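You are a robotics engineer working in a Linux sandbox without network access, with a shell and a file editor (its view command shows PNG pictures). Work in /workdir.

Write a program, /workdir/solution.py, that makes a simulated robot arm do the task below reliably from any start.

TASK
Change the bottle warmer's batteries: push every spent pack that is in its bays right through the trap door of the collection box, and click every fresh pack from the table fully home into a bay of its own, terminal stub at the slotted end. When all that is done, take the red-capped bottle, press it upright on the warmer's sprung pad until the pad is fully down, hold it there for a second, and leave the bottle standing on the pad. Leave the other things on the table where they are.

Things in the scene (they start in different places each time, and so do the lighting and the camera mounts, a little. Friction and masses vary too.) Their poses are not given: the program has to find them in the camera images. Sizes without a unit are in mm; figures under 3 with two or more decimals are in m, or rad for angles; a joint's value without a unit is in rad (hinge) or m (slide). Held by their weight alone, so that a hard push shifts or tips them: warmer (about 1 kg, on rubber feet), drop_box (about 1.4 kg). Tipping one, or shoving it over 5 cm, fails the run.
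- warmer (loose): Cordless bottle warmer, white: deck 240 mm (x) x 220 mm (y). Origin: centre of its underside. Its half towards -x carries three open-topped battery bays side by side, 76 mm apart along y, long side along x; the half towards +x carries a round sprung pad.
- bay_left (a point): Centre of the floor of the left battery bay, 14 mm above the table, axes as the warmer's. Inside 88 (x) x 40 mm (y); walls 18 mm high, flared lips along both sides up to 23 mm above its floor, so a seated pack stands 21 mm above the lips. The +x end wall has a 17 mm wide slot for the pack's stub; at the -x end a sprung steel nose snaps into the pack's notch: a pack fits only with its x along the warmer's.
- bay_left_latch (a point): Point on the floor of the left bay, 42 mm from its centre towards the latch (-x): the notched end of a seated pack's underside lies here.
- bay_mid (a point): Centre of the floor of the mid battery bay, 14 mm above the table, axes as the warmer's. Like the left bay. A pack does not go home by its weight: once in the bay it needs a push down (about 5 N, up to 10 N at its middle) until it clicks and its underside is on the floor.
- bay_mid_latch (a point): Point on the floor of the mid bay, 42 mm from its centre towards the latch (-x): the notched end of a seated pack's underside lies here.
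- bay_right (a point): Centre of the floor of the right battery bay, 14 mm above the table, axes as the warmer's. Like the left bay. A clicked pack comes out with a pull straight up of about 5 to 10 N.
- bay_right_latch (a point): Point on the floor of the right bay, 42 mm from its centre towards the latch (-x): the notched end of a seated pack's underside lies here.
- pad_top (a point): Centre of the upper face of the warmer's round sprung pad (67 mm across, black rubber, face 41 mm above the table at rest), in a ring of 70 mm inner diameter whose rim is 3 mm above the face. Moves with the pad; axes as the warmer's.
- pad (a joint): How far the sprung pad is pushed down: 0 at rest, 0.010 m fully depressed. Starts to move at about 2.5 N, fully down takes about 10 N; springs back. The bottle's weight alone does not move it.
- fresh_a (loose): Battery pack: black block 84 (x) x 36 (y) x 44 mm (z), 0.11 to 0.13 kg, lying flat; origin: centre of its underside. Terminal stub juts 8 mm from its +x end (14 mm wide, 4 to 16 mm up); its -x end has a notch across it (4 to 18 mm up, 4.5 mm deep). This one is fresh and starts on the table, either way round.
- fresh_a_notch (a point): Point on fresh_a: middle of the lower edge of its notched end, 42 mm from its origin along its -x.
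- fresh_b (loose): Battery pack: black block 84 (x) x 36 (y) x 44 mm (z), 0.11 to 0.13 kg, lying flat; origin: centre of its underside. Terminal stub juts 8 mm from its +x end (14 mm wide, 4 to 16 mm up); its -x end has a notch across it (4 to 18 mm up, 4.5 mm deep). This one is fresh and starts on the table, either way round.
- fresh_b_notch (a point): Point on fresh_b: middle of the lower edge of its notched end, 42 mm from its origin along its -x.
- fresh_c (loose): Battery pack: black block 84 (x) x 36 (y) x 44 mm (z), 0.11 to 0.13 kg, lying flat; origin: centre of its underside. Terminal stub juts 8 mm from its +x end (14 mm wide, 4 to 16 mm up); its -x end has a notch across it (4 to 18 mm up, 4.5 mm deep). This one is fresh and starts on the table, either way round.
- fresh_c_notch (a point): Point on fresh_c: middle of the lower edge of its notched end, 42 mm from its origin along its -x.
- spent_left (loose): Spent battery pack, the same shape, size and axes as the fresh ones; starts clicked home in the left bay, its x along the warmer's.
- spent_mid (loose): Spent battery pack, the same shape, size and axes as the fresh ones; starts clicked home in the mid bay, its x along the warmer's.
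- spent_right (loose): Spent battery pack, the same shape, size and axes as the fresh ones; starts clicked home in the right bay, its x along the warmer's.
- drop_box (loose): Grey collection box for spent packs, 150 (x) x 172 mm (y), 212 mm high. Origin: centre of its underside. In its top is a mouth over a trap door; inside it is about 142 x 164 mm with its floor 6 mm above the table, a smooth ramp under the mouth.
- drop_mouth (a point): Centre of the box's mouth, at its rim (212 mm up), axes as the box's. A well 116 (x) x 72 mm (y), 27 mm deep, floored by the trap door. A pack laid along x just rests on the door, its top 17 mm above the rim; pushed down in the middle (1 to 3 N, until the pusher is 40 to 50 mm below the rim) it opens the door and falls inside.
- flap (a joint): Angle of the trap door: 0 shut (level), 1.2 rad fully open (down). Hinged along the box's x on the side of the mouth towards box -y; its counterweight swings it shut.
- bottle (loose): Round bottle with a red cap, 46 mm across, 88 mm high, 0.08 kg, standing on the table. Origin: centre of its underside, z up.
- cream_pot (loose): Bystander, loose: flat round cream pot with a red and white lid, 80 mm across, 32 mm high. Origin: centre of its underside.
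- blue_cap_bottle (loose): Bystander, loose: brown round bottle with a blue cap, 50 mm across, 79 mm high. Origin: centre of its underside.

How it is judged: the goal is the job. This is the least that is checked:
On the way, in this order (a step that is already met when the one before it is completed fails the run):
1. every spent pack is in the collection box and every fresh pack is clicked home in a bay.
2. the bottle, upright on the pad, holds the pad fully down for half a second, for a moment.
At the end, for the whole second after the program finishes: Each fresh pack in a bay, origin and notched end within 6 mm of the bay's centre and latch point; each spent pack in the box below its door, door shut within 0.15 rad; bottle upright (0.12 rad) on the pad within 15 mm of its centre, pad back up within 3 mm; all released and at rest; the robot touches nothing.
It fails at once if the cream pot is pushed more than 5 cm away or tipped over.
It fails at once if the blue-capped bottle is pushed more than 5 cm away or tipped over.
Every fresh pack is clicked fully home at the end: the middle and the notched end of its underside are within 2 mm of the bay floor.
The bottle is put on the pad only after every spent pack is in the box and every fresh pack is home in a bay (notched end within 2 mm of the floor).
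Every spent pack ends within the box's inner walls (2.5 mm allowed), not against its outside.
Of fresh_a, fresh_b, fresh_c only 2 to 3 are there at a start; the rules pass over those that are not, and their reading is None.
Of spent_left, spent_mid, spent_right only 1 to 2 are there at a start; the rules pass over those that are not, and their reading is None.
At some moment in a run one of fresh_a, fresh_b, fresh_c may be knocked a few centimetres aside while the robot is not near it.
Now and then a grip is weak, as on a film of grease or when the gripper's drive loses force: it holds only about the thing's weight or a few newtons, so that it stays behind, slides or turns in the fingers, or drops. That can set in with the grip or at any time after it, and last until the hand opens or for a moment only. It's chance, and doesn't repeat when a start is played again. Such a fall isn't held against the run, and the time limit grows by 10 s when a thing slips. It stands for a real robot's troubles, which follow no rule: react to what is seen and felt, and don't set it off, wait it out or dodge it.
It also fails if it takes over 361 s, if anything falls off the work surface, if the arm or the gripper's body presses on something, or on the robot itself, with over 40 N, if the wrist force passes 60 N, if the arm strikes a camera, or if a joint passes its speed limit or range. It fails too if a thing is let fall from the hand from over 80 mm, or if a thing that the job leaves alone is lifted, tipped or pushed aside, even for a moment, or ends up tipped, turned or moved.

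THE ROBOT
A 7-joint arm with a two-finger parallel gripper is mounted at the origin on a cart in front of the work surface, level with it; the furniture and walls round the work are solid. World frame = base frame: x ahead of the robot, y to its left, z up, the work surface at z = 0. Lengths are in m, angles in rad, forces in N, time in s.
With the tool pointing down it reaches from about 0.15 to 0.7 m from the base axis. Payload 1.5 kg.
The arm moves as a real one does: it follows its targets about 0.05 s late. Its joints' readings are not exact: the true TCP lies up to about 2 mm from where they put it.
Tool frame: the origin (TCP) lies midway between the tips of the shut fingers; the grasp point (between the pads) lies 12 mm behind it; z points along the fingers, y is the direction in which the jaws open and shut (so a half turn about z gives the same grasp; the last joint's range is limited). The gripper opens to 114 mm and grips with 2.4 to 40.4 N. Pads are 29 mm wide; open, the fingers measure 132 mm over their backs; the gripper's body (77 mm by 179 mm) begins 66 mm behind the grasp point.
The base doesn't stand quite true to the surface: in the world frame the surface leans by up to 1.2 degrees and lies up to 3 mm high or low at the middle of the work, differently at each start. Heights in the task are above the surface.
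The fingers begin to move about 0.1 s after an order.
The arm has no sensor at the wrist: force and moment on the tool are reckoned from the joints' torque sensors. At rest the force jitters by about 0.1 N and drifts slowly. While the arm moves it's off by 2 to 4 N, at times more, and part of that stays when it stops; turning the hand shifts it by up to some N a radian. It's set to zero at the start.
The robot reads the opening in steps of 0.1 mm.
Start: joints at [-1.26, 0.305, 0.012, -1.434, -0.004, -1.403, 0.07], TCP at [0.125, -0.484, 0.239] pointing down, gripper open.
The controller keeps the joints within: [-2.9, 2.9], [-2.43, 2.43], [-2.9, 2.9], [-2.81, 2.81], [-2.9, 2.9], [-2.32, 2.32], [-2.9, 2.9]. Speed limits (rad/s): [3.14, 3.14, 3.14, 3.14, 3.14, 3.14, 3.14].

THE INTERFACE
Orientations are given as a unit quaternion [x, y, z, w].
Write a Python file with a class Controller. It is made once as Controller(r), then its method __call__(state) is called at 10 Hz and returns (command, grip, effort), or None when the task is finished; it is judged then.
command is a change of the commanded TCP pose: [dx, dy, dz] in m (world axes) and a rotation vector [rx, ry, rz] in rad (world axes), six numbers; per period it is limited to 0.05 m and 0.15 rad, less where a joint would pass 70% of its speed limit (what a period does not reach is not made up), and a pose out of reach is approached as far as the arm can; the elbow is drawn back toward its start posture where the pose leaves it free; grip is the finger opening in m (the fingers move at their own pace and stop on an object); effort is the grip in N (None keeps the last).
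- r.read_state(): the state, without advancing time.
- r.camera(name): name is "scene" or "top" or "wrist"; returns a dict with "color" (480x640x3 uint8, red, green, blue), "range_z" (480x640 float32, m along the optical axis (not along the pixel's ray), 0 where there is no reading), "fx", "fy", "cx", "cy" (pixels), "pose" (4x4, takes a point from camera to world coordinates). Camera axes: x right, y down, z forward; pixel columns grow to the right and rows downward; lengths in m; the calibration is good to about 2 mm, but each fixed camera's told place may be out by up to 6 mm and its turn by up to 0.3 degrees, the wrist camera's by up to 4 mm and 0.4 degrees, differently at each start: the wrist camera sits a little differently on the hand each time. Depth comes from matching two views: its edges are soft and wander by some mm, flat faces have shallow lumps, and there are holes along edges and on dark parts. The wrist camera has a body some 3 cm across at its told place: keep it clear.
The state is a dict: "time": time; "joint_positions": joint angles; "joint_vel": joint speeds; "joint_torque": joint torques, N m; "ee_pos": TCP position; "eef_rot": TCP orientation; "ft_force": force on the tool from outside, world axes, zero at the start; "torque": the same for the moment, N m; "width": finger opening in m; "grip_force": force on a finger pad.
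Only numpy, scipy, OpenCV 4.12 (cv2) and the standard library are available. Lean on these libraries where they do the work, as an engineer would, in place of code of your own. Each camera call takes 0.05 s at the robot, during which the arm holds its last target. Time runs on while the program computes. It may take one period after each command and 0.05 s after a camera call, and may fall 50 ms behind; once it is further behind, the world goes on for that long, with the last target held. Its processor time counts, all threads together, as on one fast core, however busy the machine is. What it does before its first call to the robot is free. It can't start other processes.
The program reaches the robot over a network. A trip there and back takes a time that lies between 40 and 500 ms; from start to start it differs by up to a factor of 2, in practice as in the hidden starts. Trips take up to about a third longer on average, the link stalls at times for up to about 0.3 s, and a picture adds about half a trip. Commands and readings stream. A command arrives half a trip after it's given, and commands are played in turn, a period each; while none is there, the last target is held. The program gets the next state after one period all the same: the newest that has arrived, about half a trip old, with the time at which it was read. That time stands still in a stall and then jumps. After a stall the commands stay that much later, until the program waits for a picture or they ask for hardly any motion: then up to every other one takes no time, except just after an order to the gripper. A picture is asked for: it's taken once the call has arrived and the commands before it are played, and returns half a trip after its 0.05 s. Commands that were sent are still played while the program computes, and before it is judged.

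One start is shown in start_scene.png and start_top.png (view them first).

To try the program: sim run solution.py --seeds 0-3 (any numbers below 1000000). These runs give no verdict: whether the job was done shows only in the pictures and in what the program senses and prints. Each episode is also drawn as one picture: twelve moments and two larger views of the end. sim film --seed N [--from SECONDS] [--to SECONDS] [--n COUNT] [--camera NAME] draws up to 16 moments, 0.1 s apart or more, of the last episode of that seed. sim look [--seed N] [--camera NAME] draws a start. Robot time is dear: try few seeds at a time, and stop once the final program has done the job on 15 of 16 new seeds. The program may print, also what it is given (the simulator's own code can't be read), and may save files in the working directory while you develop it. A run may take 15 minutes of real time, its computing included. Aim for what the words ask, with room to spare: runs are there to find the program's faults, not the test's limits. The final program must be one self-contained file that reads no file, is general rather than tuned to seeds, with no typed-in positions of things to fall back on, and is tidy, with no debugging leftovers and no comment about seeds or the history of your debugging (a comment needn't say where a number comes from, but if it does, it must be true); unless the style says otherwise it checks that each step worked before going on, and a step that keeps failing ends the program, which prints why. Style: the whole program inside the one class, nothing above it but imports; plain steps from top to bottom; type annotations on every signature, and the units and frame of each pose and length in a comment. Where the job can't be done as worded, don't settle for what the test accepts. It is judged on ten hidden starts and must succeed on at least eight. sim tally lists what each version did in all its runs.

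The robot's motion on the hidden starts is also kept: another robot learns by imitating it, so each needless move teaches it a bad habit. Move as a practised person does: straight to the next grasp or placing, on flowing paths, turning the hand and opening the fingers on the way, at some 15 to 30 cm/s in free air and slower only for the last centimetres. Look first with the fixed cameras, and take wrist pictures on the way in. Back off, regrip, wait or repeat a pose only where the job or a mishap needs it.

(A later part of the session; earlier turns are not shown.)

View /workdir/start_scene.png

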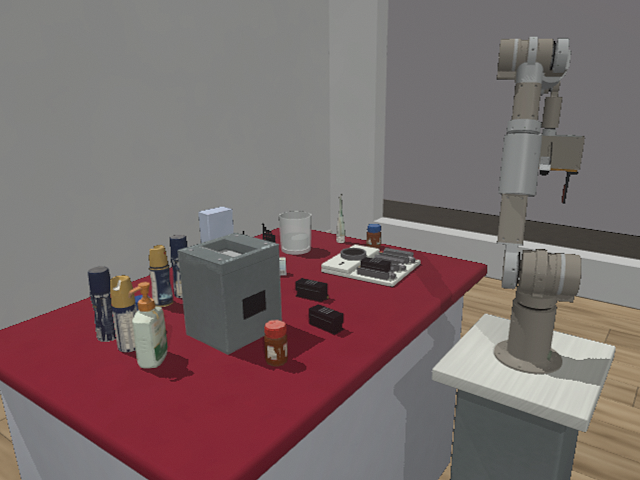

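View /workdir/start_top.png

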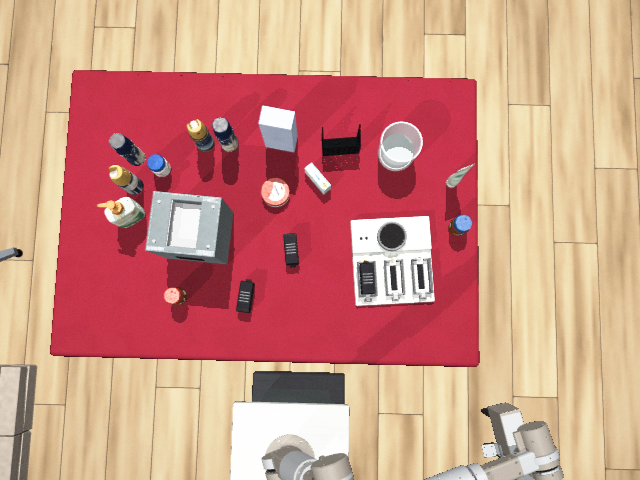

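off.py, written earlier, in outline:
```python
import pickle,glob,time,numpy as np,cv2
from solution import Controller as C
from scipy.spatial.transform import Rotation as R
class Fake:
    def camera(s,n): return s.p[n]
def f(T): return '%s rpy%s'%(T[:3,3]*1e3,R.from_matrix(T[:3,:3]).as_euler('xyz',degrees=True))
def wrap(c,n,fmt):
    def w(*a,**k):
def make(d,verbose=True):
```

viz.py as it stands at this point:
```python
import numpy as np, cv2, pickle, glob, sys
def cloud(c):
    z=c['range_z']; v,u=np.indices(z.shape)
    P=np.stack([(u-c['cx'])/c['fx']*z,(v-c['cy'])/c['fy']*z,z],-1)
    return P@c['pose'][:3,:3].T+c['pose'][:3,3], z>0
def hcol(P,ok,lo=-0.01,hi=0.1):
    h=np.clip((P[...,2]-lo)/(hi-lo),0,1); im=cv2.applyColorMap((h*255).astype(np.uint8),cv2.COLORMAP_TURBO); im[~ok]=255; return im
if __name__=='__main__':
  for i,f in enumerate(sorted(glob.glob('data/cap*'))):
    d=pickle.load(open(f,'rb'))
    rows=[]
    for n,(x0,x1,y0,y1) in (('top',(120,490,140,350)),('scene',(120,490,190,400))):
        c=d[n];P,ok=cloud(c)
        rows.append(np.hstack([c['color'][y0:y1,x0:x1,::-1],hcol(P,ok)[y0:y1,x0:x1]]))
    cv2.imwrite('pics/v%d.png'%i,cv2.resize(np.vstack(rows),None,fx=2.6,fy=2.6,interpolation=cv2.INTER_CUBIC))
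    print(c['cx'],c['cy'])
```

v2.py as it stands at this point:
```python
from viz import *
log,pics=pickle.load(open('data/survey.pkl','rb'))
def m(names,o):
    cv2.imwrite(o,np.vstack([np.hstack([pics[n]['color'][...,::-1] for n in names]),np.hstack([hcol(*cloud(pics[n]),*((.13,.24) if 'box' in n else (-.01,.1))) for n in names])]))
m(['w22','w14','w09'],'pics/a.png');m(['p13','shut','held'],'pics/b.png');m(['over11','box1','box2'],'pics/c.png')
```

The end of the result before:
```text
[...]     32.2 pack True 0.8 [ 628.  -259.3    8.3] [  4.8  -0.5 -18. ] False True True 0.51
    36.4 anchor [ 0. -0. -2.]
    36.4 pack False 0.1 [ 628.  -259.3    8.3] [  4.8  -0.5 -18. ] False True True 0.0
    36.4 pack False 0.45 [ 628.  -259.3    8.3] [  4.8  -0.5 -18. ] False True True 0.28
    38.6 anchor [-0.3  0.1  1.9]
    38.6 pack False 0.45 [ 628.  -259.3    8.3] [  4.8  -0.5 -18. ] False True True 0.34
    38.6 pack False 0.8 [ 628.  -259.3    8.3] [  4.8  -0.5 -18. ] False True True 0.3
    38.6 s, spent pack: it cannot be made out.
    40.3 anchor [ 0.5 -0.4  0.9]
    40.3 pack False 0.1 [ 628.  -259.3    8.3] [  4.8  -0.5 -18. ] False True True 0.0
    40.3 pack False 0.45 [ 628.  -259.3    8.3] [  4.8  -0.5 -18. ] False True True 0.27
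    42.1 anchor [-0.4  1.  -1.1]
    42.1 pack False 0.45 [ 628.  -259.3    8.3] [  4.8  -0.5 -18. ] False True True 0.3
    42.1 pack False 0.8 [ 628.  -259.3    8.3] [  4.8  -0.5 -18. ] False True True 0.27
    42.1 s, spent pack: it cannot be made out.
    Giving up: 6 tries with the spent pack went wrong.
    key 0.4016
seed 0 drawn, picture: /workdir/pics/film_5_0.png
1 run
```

```bash
cd /workdir; python3 - <<'E'
h=open('harness.txt').read()
h=h.replace("pickle.dump(dict(log=s.log,shots=s.shots,mount=s.mount,told=s.told_mount),open('/workdir/data/run_%s.pkl'%s.key,'wb'))","pickle.dump(dict(log=s.log,mount=s.mount,told=s.told_mount,n=len(s.shots)),open('/workdir/data/run_%s.pkl'%s.key,'wb'))\n            for i,x in enumerate(s.shots[:30]): pickle.dump(x,open('/workdir/data/shot_%s_%d.pkl'%(s.key,i),'wb'))")
open('harness.txt','w').write(h)
E
ls -la data; df -h . | tail -1; cat > v7.py <<'E'
from off import *
c,r=make(pickle.load(open('data/cap_0.40161.pkl','rb')),False)
log,pics=pickle.load(open('data/survey.pkl','rb'))
r.p['wrist']=pics['box2'];V=c.snap('wrist');c.measure_box(V)
p=c.transform(np.linalg.inv(c.box),V.points[V.valid])*1e3
for g in range(-95,95,3):
    k=(abs(p[:,0])<30)&(abs(p[:,1]-g)<1.5)&(p[:,2]>150)&(p[:,2]<220)
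    if k.any():print(g,np.median(p[k,2]).round(1),end=' | ')
r.p['wrist']=pics['box1'];V=c.snap('wrist');print()
p=c.transform(np.linalg.inv(c.box),V.points[V.valid])*1e3
for g in range(-95,95,3):
    k=(abs(p[:,0])<30)&(abs(p[:,1]-g)<1.5)&(p[:,2]>150)&(p[:,2]<220)
    if k.any():print(g,np.median(p[k,2]).round(1),end=' | ')
E
python3 v7.py
```

```text
total 114028
drwxr-xr-x 2 agent agent     4096 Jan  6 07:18 .
drwxr-xr-x 4 agent agent     4096 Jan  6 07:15 ..
-rw-r--r-- 1 agent agent      278 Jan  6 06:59 T.pkl
-rw-r--r-- 1 agent agent  8603717 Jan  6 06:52 cap_0.40161.pkl
-rw-r--r-- 1 agent agent  8603717 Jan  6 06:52 cap_0.42789.pkl
-rw-r--r-- 1 agent agent 67108864 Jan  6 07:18 run_0.4016.pkl
-rw-r--r-- 1 agent agent 32428870 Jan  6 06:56 survey.pkl
/dev/vda        252G  2.1G   80G   3% /
mount err [-2.59  1.09 -1.01]
survey 0.35108463700000003 [ 562.6  -258.83    6.74] rpy[  0.58   0.19 -10.  ] [2] 2
-86 153.7 | -83 210.0 | -80 212.0 | -77 212.1 | -74 212.1 | -71 211.9 | -68 211.9 | -65 212.0 | -62 212.0 | -59 212.0 | -56 212.0 | -53 212.0 | -50 212.1 | -47 212.0 | -44 212.0 | -41 212.1 | -38 211.9 | -35 209.1 | -32 196.0 | -29 185.6 | -26 185.0 | -23 185.1 | -20 185.1 | -17 185.1 | -14 185.1 | -11 185.1 | -8 185.1 | -5 185.3 | -2 185.3 | 1 185.4 | 61 219.2 | 64 217.5 | 67 213.0 | 70 212.1 | 73 212.0 | 76 212.0 | 79 211.9 | 82 212.1 | 85 212.0 | 88 210.6 | 91 207.3 | 94 203.0 | 
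-89 219.3 | -86 178.0 | -83 186.3 | -80 212.0 | -77 212.1 | -74 212.1 | -71 212.3 | -68 211.6 | -8 219.5 | -5 215.7 | -2 213.6 | 1 207.3 | 4 203.2 | 7 200.3 | 10 195.7 | 13 191.3 | 16 186.2 | 19 185.3 | 22 185.2 | 25 185.0 | 28 185.1 | 31 185.1 | 34 185.0 | 37 201.2 | 40 211.2 | 43 211.7 | 46 211.9 | 49 212.0 | 52 211.7 | 55 161.5 | 58 156.7 | 61 153.1 | 64 150.5 |
```

```bash
cd /workdir; cat > v8.py <<'E'
from off import *
import viz
u=pickle._Unpickler(open('data/run_0.4016.pkl','rb'))
try:u.load()
except Exception as e:print(e)
shots=[x for x in u.memo.values() if isinstance(x,dict) and 'shot' in x]
log=[x for x in u.memo.values() if isinstance(x,dict) and 'cmd' in x]
print([(s['name'],round(s['t'],1)) for s in shots])
for l in log[30:165]: print('%.2f'%l['time'],(l['cmd'][:3]*1e3).round(1),np.degrees(l['cmd'][3:]).round(1),((l['ee_pos']-l['cmd'][:3])*1e3).round(1),l['ft_force'].round(1),'w%.1f g%.0f f%.1f'%(l['width']*1e3,l['g']*1e3,l['grip_force']))
cv2.imwrite('pics/a.png',np.vstack([np.hstack([s['shot']['color'][...,::-1],viz.hcol(*viz.cloud(s['shot']),.16,.24)]) for s in shots[2:5:2]]))
E
python3 v8.py
```

View /workdir/pics/a.png

```text

[('top', 0.0), ('wrist', 2.8), ('wrist', 9.0), ('wrist', 15.7), ('wrist', 16.0), ('wrist', 16.2), ('wrist', 21.0), ('wrist', 21.3), ('wrist', 21.5), ('wrist', 22.5), ('top', 22.9), ('wrist', 23.8), ('top', 24.1), ('wrist', 25.0), ('top', 25.4), ('wrist', 26.3), ('top', 26.8), ('wrist', 27.7), ('top', 28.1), ('wrist', 29.0), ('top', 29.4), ('wrist', 30.1), ('top', 30.8), ('wrist', 31.7), ('top', 32.2), ('wrist', 35.2), ('top', 36.4), ('wrist', 38.0), ('top', 38.6), ('wrist', 40.1), ('top', 40.3)]
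3.79 [ 497.2 -323.5   92.3] [   0.7   -0.1 -100.8] [-9.2 -1.2 40. ] [ 0.3 -0.9  0.4] w108.0 g108 f0.0
3.89 [ 499.2 -323.3   77.8] [   0.7   -0.1 -100.8] [-6.5 -1.  40.8] [1.1 0.1 0.5] w108.0 g108 f0.0
3.99 [ 499.8 -323.2   65.4] [   0.7   -0.1 -100.9] [-4.1  0.1 36.6] [-0.3  0.2  1.4] w108.0 g108 f0.0
4.09 [ 499.8 -323.    54.3] [   0.7   -0.1 -100.9] [-0.6  0.  31.6] [ 0.9  0.8 -0.6] w108.0 g108 f0.0
4.19 [ 499.8 -322.9   45.3] [   0.7   -0.1 -100.9] [ 1.7 -0.4 26.9] [ 1.  -0.1 -0.6] w108.0 g108 f0.0
4.29 [ 499.9 -322.8   39.5] [   0.7   -0.1 -100.9] [ 0.9 -0.  20.7] [ 1.1 -0.1 -0.5] w108.0 g108 f0.0
4.39 [ 499.9 -322.8   36.8] [   0.7   -0.1 -100.9] [ 0.4  0.2 13.2] [ 0.6  0.  -0.9] w108.0 g108 f0.0
4.49 [ 499.9 -322.8   36. ] [   0.7   -0.1 -100.9] [0.1 0.4 6.3] [ 1.6 -0.6  0.6] w108.0 g108 f0.0
4.59 [ 499.9 -322.8   36. ] [   0.7   -0.1 -100.9] [-0.1  0.5  1.9] [ 0.4 -0.3 -0.4] w108.0 g108 f0.0
4.69 [ 499.9 -322.8   36. ] [   0.7   -0.1 -100.9] [-0.1  0.5  0.3] [ 0.2  0.2 -0.5] w108.0 g0 f0.0
4.79 [ 499.9 -322.8   36. ] [   0.7   -0.1 -100.9] [0.1 0.4 0.1] [ 0.4 -0.2 -0.8] w108.0 g0 f0.0
4.89 [ 499.9 -322.8   36. ] [   0.7   -0.1 -100.9] [0.1 0.4 0.1] [ 0.5 -0.1 -0.8] w108.0 g0 f0.0
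4.99 [ 499.9 -322.8   36. ] [   0.7   -0.1 -100.9] [0.1 0.4 0.2] [ 0.4 -0.2 -0.9] w101.8 g0 f0.0
5.09 [ 499.9 -322.8   36. ] [   0.7   -0.1 -100.9] [-0.   0.5 -0.1] [ 0.6 -0.5 -0.5] w91.2 g0 f0.0
5.19 [ 499.9 -322.8   36. ] [   0.7   -0.1 -100.9] [-0.1  0.5 -0.2] [ 0.  -1.   0.3] w83.9 g0 f30.0
5.29 [ 499.9 -322.8   36. ] [   0.7   -0.1 -100.9] [-0.1  0.5 -0.2] [ 0.2 -1.   0.6] w83.9 g0 f30.0
5.39 [ 499.9 -322.8   36.5] [   0.7   -0.1 -100.9] [-0.1  0.5 -0.7] [ 0.3 -0.9  0.8] w83.9 g0 f30.0
5.49 [ 499.9 -322.8   38.2] [   0.7   -0.1 -100.9] [-0.1  0.5 -2.4] [ 0.4 -1.1  1.1] w83.9 g0 f30.0
5.59 [ 499.9 -322.8   42. ] [   0.7   -0.1 -100.9] [-0.1  0.5 -6.2] [ 0.2 -1.1  1. ] w83.9 g0 f30.0
5.69 [ 499.9 -322.8   48. ] [   0.7   -0.1 -100.9] [ -0.1   0.6 -12.2] [ 0.2 -1.3  0.8] w83.9 g0 f30.0
5.79 [ 499.9 -322.8   56.1] [   0.7   -0.1 -100.9] [ -1.4   1.6 -19.8] [ 1.2  0.3 -2.5] w83.9 g0 f30.0
5.89 [ 500.1 -321.9   65.7] [   0.7   -0.1 -100.8] [ -0.6   1.  -27.2] [ 4.  -1.3 -7.8] w83.9 g0 f30.0
5.99 [ 501.1 -317.7   76.1] [   0.7   -0.1 -100.8] [ -1.4  -3.5 -28.7] [ 2.5  0.8 -2.6] w83.9 g0 f30.0
6.09 [ 503.6 -307.5   86.6] [   0.7   -0.1 -100.5] [ -5.9 -13.8 -28.3] [ 1.2 -0.  -4.5] w83.9 g0 f30.0
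6.19 [ 507.7 -290.7   96.5] [   0.7   -0.1 -100.2] [ -9.8 -30.  -27.1] [ 1.3 -2.1 -2. ] w83.9 g0 f30.0
6.29 [ 513.  -268.8  105.9] [  0.7  -0.1 -99.7] [-13.2 -49.5 -25.1] [ 1.6 -1.1 -1.7] w83.9 g0 f30.0
6.39 [ 518.9 -244.6  115.1] [  0.7  -0.1 -99.2] [-15.8 -59.7 -22.8] [ 0.5 -2.6 -3.2] w83.9 g0 f30.0
6.49 [ 524.8 -220.2  124.2] [  0.7  -0.1 -98.7] [-13.  -62.5 -21.1] [ 0.2 -1.  -1.7] w83.9 g0 f30.0
6.59 [ 530.8 -195.7  133.3] [  0.7  -0.1 -98.2] [-11.8 -62.5 -20.6] [ 0.9 -1.4 -1.2] w83.9 g0 f30.0
6.69 [ 536.7 -171.2  142.4] [  0.7  -0.1 -97.7] [-12.6 -60.2 -20.6] [ 2.2 -0.4 -2.6] w83.9 g0 f30.0
6.79 [ 542.7 -146.7  151.5] [  0.7  -0.1 -97.2] [-12.1 -58.6 -20.6] [ 0.1  0.1 -2. ] w83.9 g0 f30.0
6.89 [ 548.6 -122.3  160.6] [  0.7  -0.1 -96.6] [-12.7 -58.9 -21.3] [-0.3 -0.5 -0.4] w83.9 g0 f30.0
6.99 [554.6 -97.8 169.7] [  0.7  -0.  -96.1] [-14.6 -58.2 -22.7] [ 0.8 -0.7 -3.2] w83.9 g0 f30.0
7.09 [560.5 -73.3 178.8] [  0.7  -0.  -95.6] [-16.  -58.  -22.9] [-0.6  0.6 -1.7] w83.9 g0 f30.0
7.19 [566.5 -48.8 187.9] [  0.7  -0.  -95.1] [-15.6 -58.2 -22.9] [ 0.6  0.5 -3.1] w83.9 g0 f30.0
7.29 [572.5 -24.4 197. ] [  0.7  -0.  -94.6] [-15.8 -58.2 -22.9] [-0.9 -2.1 -2.6] w83.9 g0 f30.0
7.39 [578.4   0.1 206.1] [  0.7  -0.  -94.1] [-16.1 -58.2 -22.9] [ 0.7 -0.1 -2.4] w83.9 g0 f30.0
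7.49 [584.4  24.6 215.2] [  0.7   0.  -93.5] [-16.3 -58.2 -21.5] [-0.1  1.4 -1. ] w83.9 g0 f30.0
7.59 [590.3  49.1 224.3] [  0.7   0.  -93. ] [-16.7 -58.3 -19.1] [ 0.3  0.3 -1.9] w83.9 g0 f30.0
7.69 [596.3  73.5 233.4] [  0.7   0.  -92.5] [-17.  -58.4 -18.5] [ 0.9 -0.2 -1.9] w83.9 g0 f30.0
7.79 [602.2  98.  242.5] [  0.7   0.  -92. ] [-17.3 -58.4 -18.3] [ 0.4 -0.4 -1.7] w83.9 g0 f30.0
7.89 [608.2 122.5 251.5] [  0.7   0.  -91.5] [-17.5 -58.5 -18.1] [ 1.  -0.2 -2.6] w83.9 g0 f30.0
7.99 [614.2 147.1 260.1] [  0.7   0.  -91. ] [-17.7 -58.7 -17.5] [ 0.1 -0.6 -2.5] w83.9 g0 f30.0
8.09 [620.2 172.  267.7] [  0.8  -0.2 -90.4] [-18.  -59.2 -15.8] [ 0.3  0.3 -1.3] w83.9 g0 f30.0
8.19 [626.4 197.2 273.6] [  1.   -0.8 -89.9] [-18.3 -59.9 -12.8] [ 0.4 -0.9 -2.1] w83.9 g0 f30.0
8.29 [632.6 222.7 277.9] [  1.5  -1.8 -89.4] [-18.6 -60.8  -8.8] [-0.2 -1.7 -1. ] w83.9 g0 f30.0
8.39 [638.4 246.9 280.8] [  2.   -3.  -88.8] [-18.5 -60.   -4.8] [-0.2  0.1 -2.1] w83.9 g0 f30.0
8.49 [643.3 266.8 282.7] [  2.5  -4.2 -88.4] [-17.3 -54.6  -1.7] [ 0.   0.6 -1.5] w83.9 g0 f30.0
8.59 [646.4 279.7 283.9] [  2.9  -4.9 -88.1] [-14.8 -42.3   0.7] [ 0.2  0.1 -2.5] w83.9 g0 f30.0
8.69 [647.9 285.8 284.5] [  3.   -5.3 -88. ] [-11.5 -25.5   2.5] [-0.1  0.4 -1.3] w83.9 g0 f30.0
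8.79 [648.3 287.4 284.7] [  3.1  -5.4 -88. ] [-8.6 -9.8  3.9] [-0.4  1.1 -1.8] w83.9 g0 f30.0
8.89 [648.3 287.5 284.7] [  3.1  -5.4 -88. ] [-5.1 -0.1  4.1] [-0.   1.6 -1.8] w83.9 g0 f30.0
8.99 [648.3 287.5 284.7] [  3.1  -5.4 -88. ] [-3.   3.   2.7] [ 0.3  0.2 -0.7] w83.9 g0 f30.0
9.36 [648.3 287.5 284.7] [  3.1  -5.4 -88. ] [-0.4  1.1  0.1] [ 1.6  0.8 -1. ] w83.9 g0 f30.0
9.46 [648.3 287.5 284.7] [  3.1  -5.4 -88. ] [-0.2  0.8 -0. ] [ 0.2  0.  -1.2] w83.9 g0 f30.0
9.56 [648.3 287.5 284.7] [  3.1  -5.4 -88. ] [ 0.3 -0.1 -0.1] [ 0.2 -0.3 -1.9] w83.9 g0 f30.0
9.66 [648.3 287.5 284.7] [  3.1  -5.4 -88. ] [ 0.6 -0.7 -0.1] [-0.4 -1.2 -1.3] w83.9 g0 f30.0
9.76 [648.9 286.8 284.3] [  3.1  -5.4 -88. ] [ 0.1 -0.1  0.3] [-0.1 -1.5 -1.4] w83.9 g0 f30.0
9.86 [647.9 287.6 280.8] [  2.9  -5.  -87.8] [ 0.9 -0.5  3.8] [ 0.1 -0.8 -0.6] w83.9 g0 f30.0
9.96 [645.5 289.5 272.2] [  2.4  -4.  -87.2] [ 3.2 -2.1 12.3] [-0.1 -2.   0.1] w83.9 g0 f30.0
10.06 [642.6 291.9 261.6] [  1.9  -2.8 -86.5] [ 6.1 -3.9 21.8] [0.9 0.4 0. ] w83.9 g0 f30.0
10.16 [640.9 293.3 252.2] [  1.5  -1.9 -86.1] [ 6.1 -4.  25.7] [ 0.3 -0.5 -0.4] w83.9 g0 f30.0
10.26 [640.5 293.6 244.5] [  1.3  -1.5 -86. ] [ 3.7 -1.7 23.3] [-0.2 -1.2 -0.9] w83.9 g0 f30.0
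10.36 [640.5 293.6 237.2] [  1.1  -1.1 -86. ] [ 1.7  1.2 20.6] [ 0.1 -0.6 -0.2] w83.9 g0 f30.0
10.46 [640.5 293.6 229.9] [  0.9  -0.8 -86. ] [ 0.1  2.  19.6] [ 0.4  1.2 -2.7] w83.9 g0 f30.0
10.56 [640.5 293.6 222.7] [  0.8  -0.5 -86. ] [-0.   1.7 19.1] [ 0.5  0.4 -1. ] w83.9 g0 f30.0
10.66 [640.5 293.6 217. ] [  0.7  -0.2 -86. ] [-0.2  1.7 17.5] [ 1.2 -0.7 -1.4] w83.9 g0 f30.0
10.76 [640.5 293.6 214.7] [  0.6  -0.1 -86. ] [-0.4  1.6 12.3] [-1.4  0.2 -0.6] w83.9 g0 f30.0
10.86 [640.5 293.6 214.5] [  0.6  -0.1 -86. ] [-0.5  1.5  5.6] [-0.5  1.2 -1.3] w83.9 g0 f30.0
10.96 [640.5 293.6 214.5] [  0.6  -0.1 -86. ] [-0.5  1.2  1. ] [ 0.7  0.7 -2.9] w83.9 g91 f30.0
11.06 [640.5 293.6 214.5] [  0.6  -0.1 -86. ] [-0.3  0.9 -0.1] [ 0.4 -0.  -2.2] w83.9 g91 f30.0
11.16 [640.5 293.6 214.5] [  0.6  -0.1 -86. ] [-0.4  0.9 -0.1] [-0.3 -0.  -3. ] w83.9 g91 f30.0
11.26 [640.5 293.6 214.9] [  0.6  -0.1 -86. ] [-0.5  0.8 -0.3] [-1.2 -0.5 -1.2] w89.0 g91 f0.0
11.36 [640.5 293.6 219.9] [  0.7  -0.3 -86. ] [-0.6  1.  -5.2] [-1.6  0.1 -1.6] w90.7 g91 f0.0
11.46 [640.5 293.6 230.9] [  0.9  -0.7 -86. ] [ -0.8   1.1 -16.3] [-0.4  0.1 -1.4] w90.9 g91 f0.0
11.56 [640.5 293.6 242. ] [  1.1  -1.2 -86. ] [ -1.4   1.1 -26.7] [-0.2  1.  -1.5] w91.0 g91 f0.0
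11.66 [640.5 293.6 246.9] [  1.2  -1.4 -86. ] [ -1.2   1.3 -25.9] [ 0.3  0.5 -1.8] w91.0 g91 f0.0
11.76 [640.5 293.6 247.4] [  1.2  -1.4 -86. ] [ -0.6   0.9 -16.5] [-1.  -0.4  0. ] w91.0 g91 f0.0
11.86 [640.5 293.6 247.4] [  1.2  -1.4 -86. ] [ 0.1  0.4 -6.1] [ 0.2  0.4 -1.1] w91.0 g0 f0.0
11.96 [640.5 293.6 247.4] [  1.2  -1.4 -86. ] [ 0.   0.6 -1.7] [ 1.3  0.6 -1.2] w91.0 g0 f0.0
12.06 [640.5 293.6 247.4] [  1.2  -1.4 -86. ] [-0.3  0.9 -1.4] [ 0.4 -0.  -2. ] w91.0 g0 f0.0
12.16 [640.5 293.6 247.4] [  1.2  -1.4 -86. ] [-0.5  1.3 -1.1] [ 0.6  0.  -1.4] w84.8 g0 f0.0
12.26 [640.5 293.6 247.4] [  1.2  -1.4 -86. ] [-0.8  1.8 -0.8] [-0.7  0.8 -1.2] w74.2 g0 f0.0
12.36 [640.5 293.6 241.8] [  1.2  -1.3 -86. ] [-0.8  1.9  5.2] [-0.8  1.2 -0.2] w62.9 g0 f0.0
12.46 [640.5 293.6 236.2] [  1.1  -1.2 -86. ] [-0.7  1.6 11. ] [-0.6  0.7 -1.1] w51.6 g0 f0.0
12.56 [640.5 293.6 232.8] [  1.1  -1.2 -86. ] [ 0.4  1.8 14. ] [-0.1  1.  -0.2] w40.3 g0 f0.0
12.66 [640.5 293.6 227.3] [  1.1  -1.1 -86. ] [ 0.2  2.2 14. ] [ 1.1 -0.2 -0.3] w29.0 g0 f0.0
12.76 [640.5 293.6 221.7] [  1.  -1. -86.] [-0.6  2.4 13.9] [0.  1.7 0.5] w17.7 g0 f0.1
12.86 [640.5 293.6 218. ] [  1.   -0.9 -86. ] [-0.5  3.1 14. ] [-0.3  0.1  3.4] w6.4 g0 f1.5
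12.96 [640.5 293.6 213.4] [  1.   -0.8 -86. ] [ 0.7  6.5 14. ] [0.5 3.3 5.7] w0.8 g0 f3.3
13.06 [640.5 293.6 209.3] [  0.9  -0.8 -86. ] [ 0.6  8.5 14. ] [1.5 5.6 5.8] w0.4 g0 f3.4
13.16 [640.5 293.6 204.5] [  0.9  -0.7 -86. ] [-0.3  6.7 14. ] [-0.   4.7  2.8] w0.4 g0 f2.1
13.26 [640.5 293.6 199.5] [  0.9  -0.6 -86. ] [-0.5  3.6 14. ] [-0.8  1.5 -0. ] w0.4 g0 f1.3
13.36 [640.5 293.6 195.3] [  0.8  -0.5 -86. ] [-0.7  3.6 14. ] [-0.4  3.4  3.3] w0.4 g0 f3.9
13.46 [640.5 293.6 191.7] [  0.8  -0.5 -86. ] [ 0.2  3.6 14. ] [-0.1  4.3  3.5] w0.4 g0 f5.0
13.56 [640.5 293.6 186.1] [  0.8  -0.4 -86. ] [-1.9 -0.4 13.9] [ 0.3 -1.1 -0.7] w0.4 g0 f0.0
13.66 [640.5 293.6 180.5] [  0.7  -0.3 -86. ] [ 0.5 -3.9 13.6] [-0.5  0.7 -0.6] w0.4 g0 f0.0
13.76 [640.5 293.6 176. ] [  0.7  -0.2 -86. ] [ 1.9 -5.5 14. ] [ 2.3 -1.5 -6.6] w0.4 g0 f1.4
13.86 [640.5 293.6 170.6] [  0.6  -0.1 -86. ] [ 1.  -3.7 14. ] [0.1 0.8 2.9] w0.4 g0 f0.8
13.96 [640.5 293.6 168.4] [  0.6  -0.1 -86. ] [ 0.2 -1.8 10.2] [-1.4  0.9  1.9] w0.4 g0 f0.7
14.06 [640.5 293.6 168.4] [  0.6  -0.1 -86. ] [-0.8  1.1  5.2] [-0.9  1.2  1.1] w0.4 g0 f0.6
14.16 [640.5 293.6 168.4] [  0.6  -0.1 -86. ] [-1.1  2.8  0.5] [-0.1  0.7  0.7] w0.4 g0 f0.5
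14.26 [640.5 293.6 168.4] [  0.6  -0.1 -86. ] [-1.   2.3 -0.6] [-1.   0.7  1.1] w0.4 g0 f0.5
14.36 [640.5 293.6 168.7] [  0.6  -0.1 -86. ] [-1.   2.3 -1. ] [-0.7  0.6  0.7] w0.4 g0 f0.5
14.46 [640.5 293.6 172.4] [  0.7  -0.2 -86. ] [-1.   2.3 -4.7] [-0.6  0.1  0.7] w0.4 g0 f0.5
14.56 [640.5 293.6 181.6] [  0.7  -0.3 -86. ] [ -0.8   2.2 -13.8] [-1.3  0.1  0.5] w0.4 g0 f0.5
14.66 [640.5 293.6 193.2] [  0.8  -0.5 -86. ] [ -1.2   1.6 -25.1] [ 0.8  1.2 -1.1] w0.4 g0 f0.5
14.76 [640.5 293.6 204.9] [  0.9  -0.7 -86. ] [ -1.8   1.  -32.3] [ 0.2  1.  -1.7] w0.4 g0 f0.5
14.86 [640.5 293.6 216.5] [  1.   -0.9 -86. ] [ -0.8  -0.3 -34.8] [-0.2  0.5  0.2] w0.4 g0 f0.6
14.96 [640.5 293.6 228.2] [  1.1  -1.1 -86. ] [ -0.5  -0.8 -33.6] [-0.4  0.8 -0.7] w0.4 g0 f0.0
15.06 [640.5 293.6 239.9] [  1.2  -1.3 -86. ] [ -1.5  -1.1 -32.5] [-0.5 -0.4 -1.2] w0.4 g108 f0.0
15.16 [640.5 293.6 251.5] [  1.4  -1.9 -86. ] [ -1.3  -0.6 -31.7] [-0.1 -1.2 -1.6] w0.4 g108 f0.0
15.26 [640.5 293.6 263.1] [  1.9  -2.8 -86. ] [ -1.4  -0.6 -31.1] [-0.5 -0.2 -1.3] w0.4 g108 f0.0
15.36 [640.5 293.6 272.3] [  2.2  -3.6 -86. ] [ -1.1  -0.4 -28.8] [-0.  -0.2 -1.4] w6.6 g108 f0.0
15.46 [640.5 293.6 276. ] [  2.4  -4.  -86. ] [ -0.9   0.2 -21. ] [-1.   0.3 -0.9] w17.2 g108 f0.0
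15.56 [640.5 293.6 276.4] [  2.4  -4.  -86. ] [-1.2  0.4 -9.4] [ 1.  -0.7 -0.5] w28.6 g108 f0.0
15.66 [640.5 293.6 276.4] [  2.4  -4.  -86. ] [-1.   1.  -1.2] [ 1.3  0.8 -1.2] w39.8 g108 f0.0
15.97 [640.1 294.8 276.7] [  2.5  -4.  -85.9] [-0.2  0.3  0.4] [-0.2  1.9 -0.8] w75.6 g108 f0.0
16.49 [640.2 294.6 272.3] [  2.3  -3.6 -85.9] [-0.1  0.2  4.7] [-0.3  1.  -0.7] w108.0 g108 f0.0
16.59 [640.3 294.2 262.2] [  1.8  -2.7 -85.9] [-0.2  0.6 14.9] [-0.1  1.1 -0.6] w108.0 g108 f0.0
16.69 [640.5 293.8 252.1] [  1.4  -1.8 -86. ] [-0.3  1.  25. ] [-1.   1.2 -0.4] w108.0 g108 f0.0
16.79 [640.5 293.6 247.7] [  1.2  -1.4 -86. ] [-0.4  1.  23.9] [ 0.1  0.1 -0.5] w108.0 g108 f0.0
16.89 [640.5 293.6 247.4] [  1.2  -1.4 -86. ] [-0.5  1.  12.1] [ 0.8 -0.6 -0.1] w108.0 g108 f0.0
16.99 [640.5 293.6 247.4] [  1.2  -1.4 -86. ] [-0.6  0.7  2. ] [ 1.6 -0.3 -0.4] w108.0 g0 f0.0
17.09 [640.5 293.6 247.4] [  1.2  -1.4 -86. ] [-0.7  0.4 -1.3] [0.4 1.4 1. ] w108.0 g0 f0.0
17.19 [640.5 293.6 247.4] [  1.2  -1.4 -86. ] [-0.6  0.2 -1.3] [0.2 1.2 0.3] w108.0 g0 f0.0
17.29 [640.5 293.6 247.4] [  1.2  -1.4 -86. ] [-0.6  0.1 -1.2] [ 0.3  0.4 -0.2] w101.8 g0 f0.0
17.39 [640.5 293.6 247.4] [  1.2  -1.4 -86. ] [-0.4 -0.1 -1. ] [ 0.4 -0.6 -0.2] w91.2 g0 f0.0
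17.49 [640.5 293.6 247.4] [  1.2  -1.4 -86. ] [-0.2 -0.1 -0.9] [-0.4 -1.8 -0.9] w80.0 g0 f0.0
17.59 [640.5 293.6 247.4] [  1.2  -1.4 -86. ] [-0.1 -0.2 -0.7] [-0.9 -1.4 -1.9] w68.6 g0 f0.0
17.69 [640.5 293.6 241.8] [  1.2  -1.3 -86. ] [-0.1 -0.1  5. ] [-1.2 -1.2 -2. ] w57.3 g0 f0.0
17.79 [640.5 293.6 236.2] [  1.1  -1.2 -86. ] [-0.1 -0.1 10.6] [-1.4 -0.7 -1.8] w46.1 g0 f0.0
17.89 [640.5 293.6 231.7] [  1.1  -1.2 -86. ] [ 1.   0.4 14. ] [ 1.7  0.3 -0.4] w34.8 g0 f0.0
17.99 [640.5 293.6 226.1] [  1.1  -1.1 -86. ] [ 0.5  1.2 12.1] [0.1 1.2 0.9] w23.5 g0 f0.0
18.09 [640.5 293.6 220.5] [  1.  -1. -86.] [ 0.3  0.9 11. ] [-0.2 -0.1  0.4] w12.1 g0 f0.0
```

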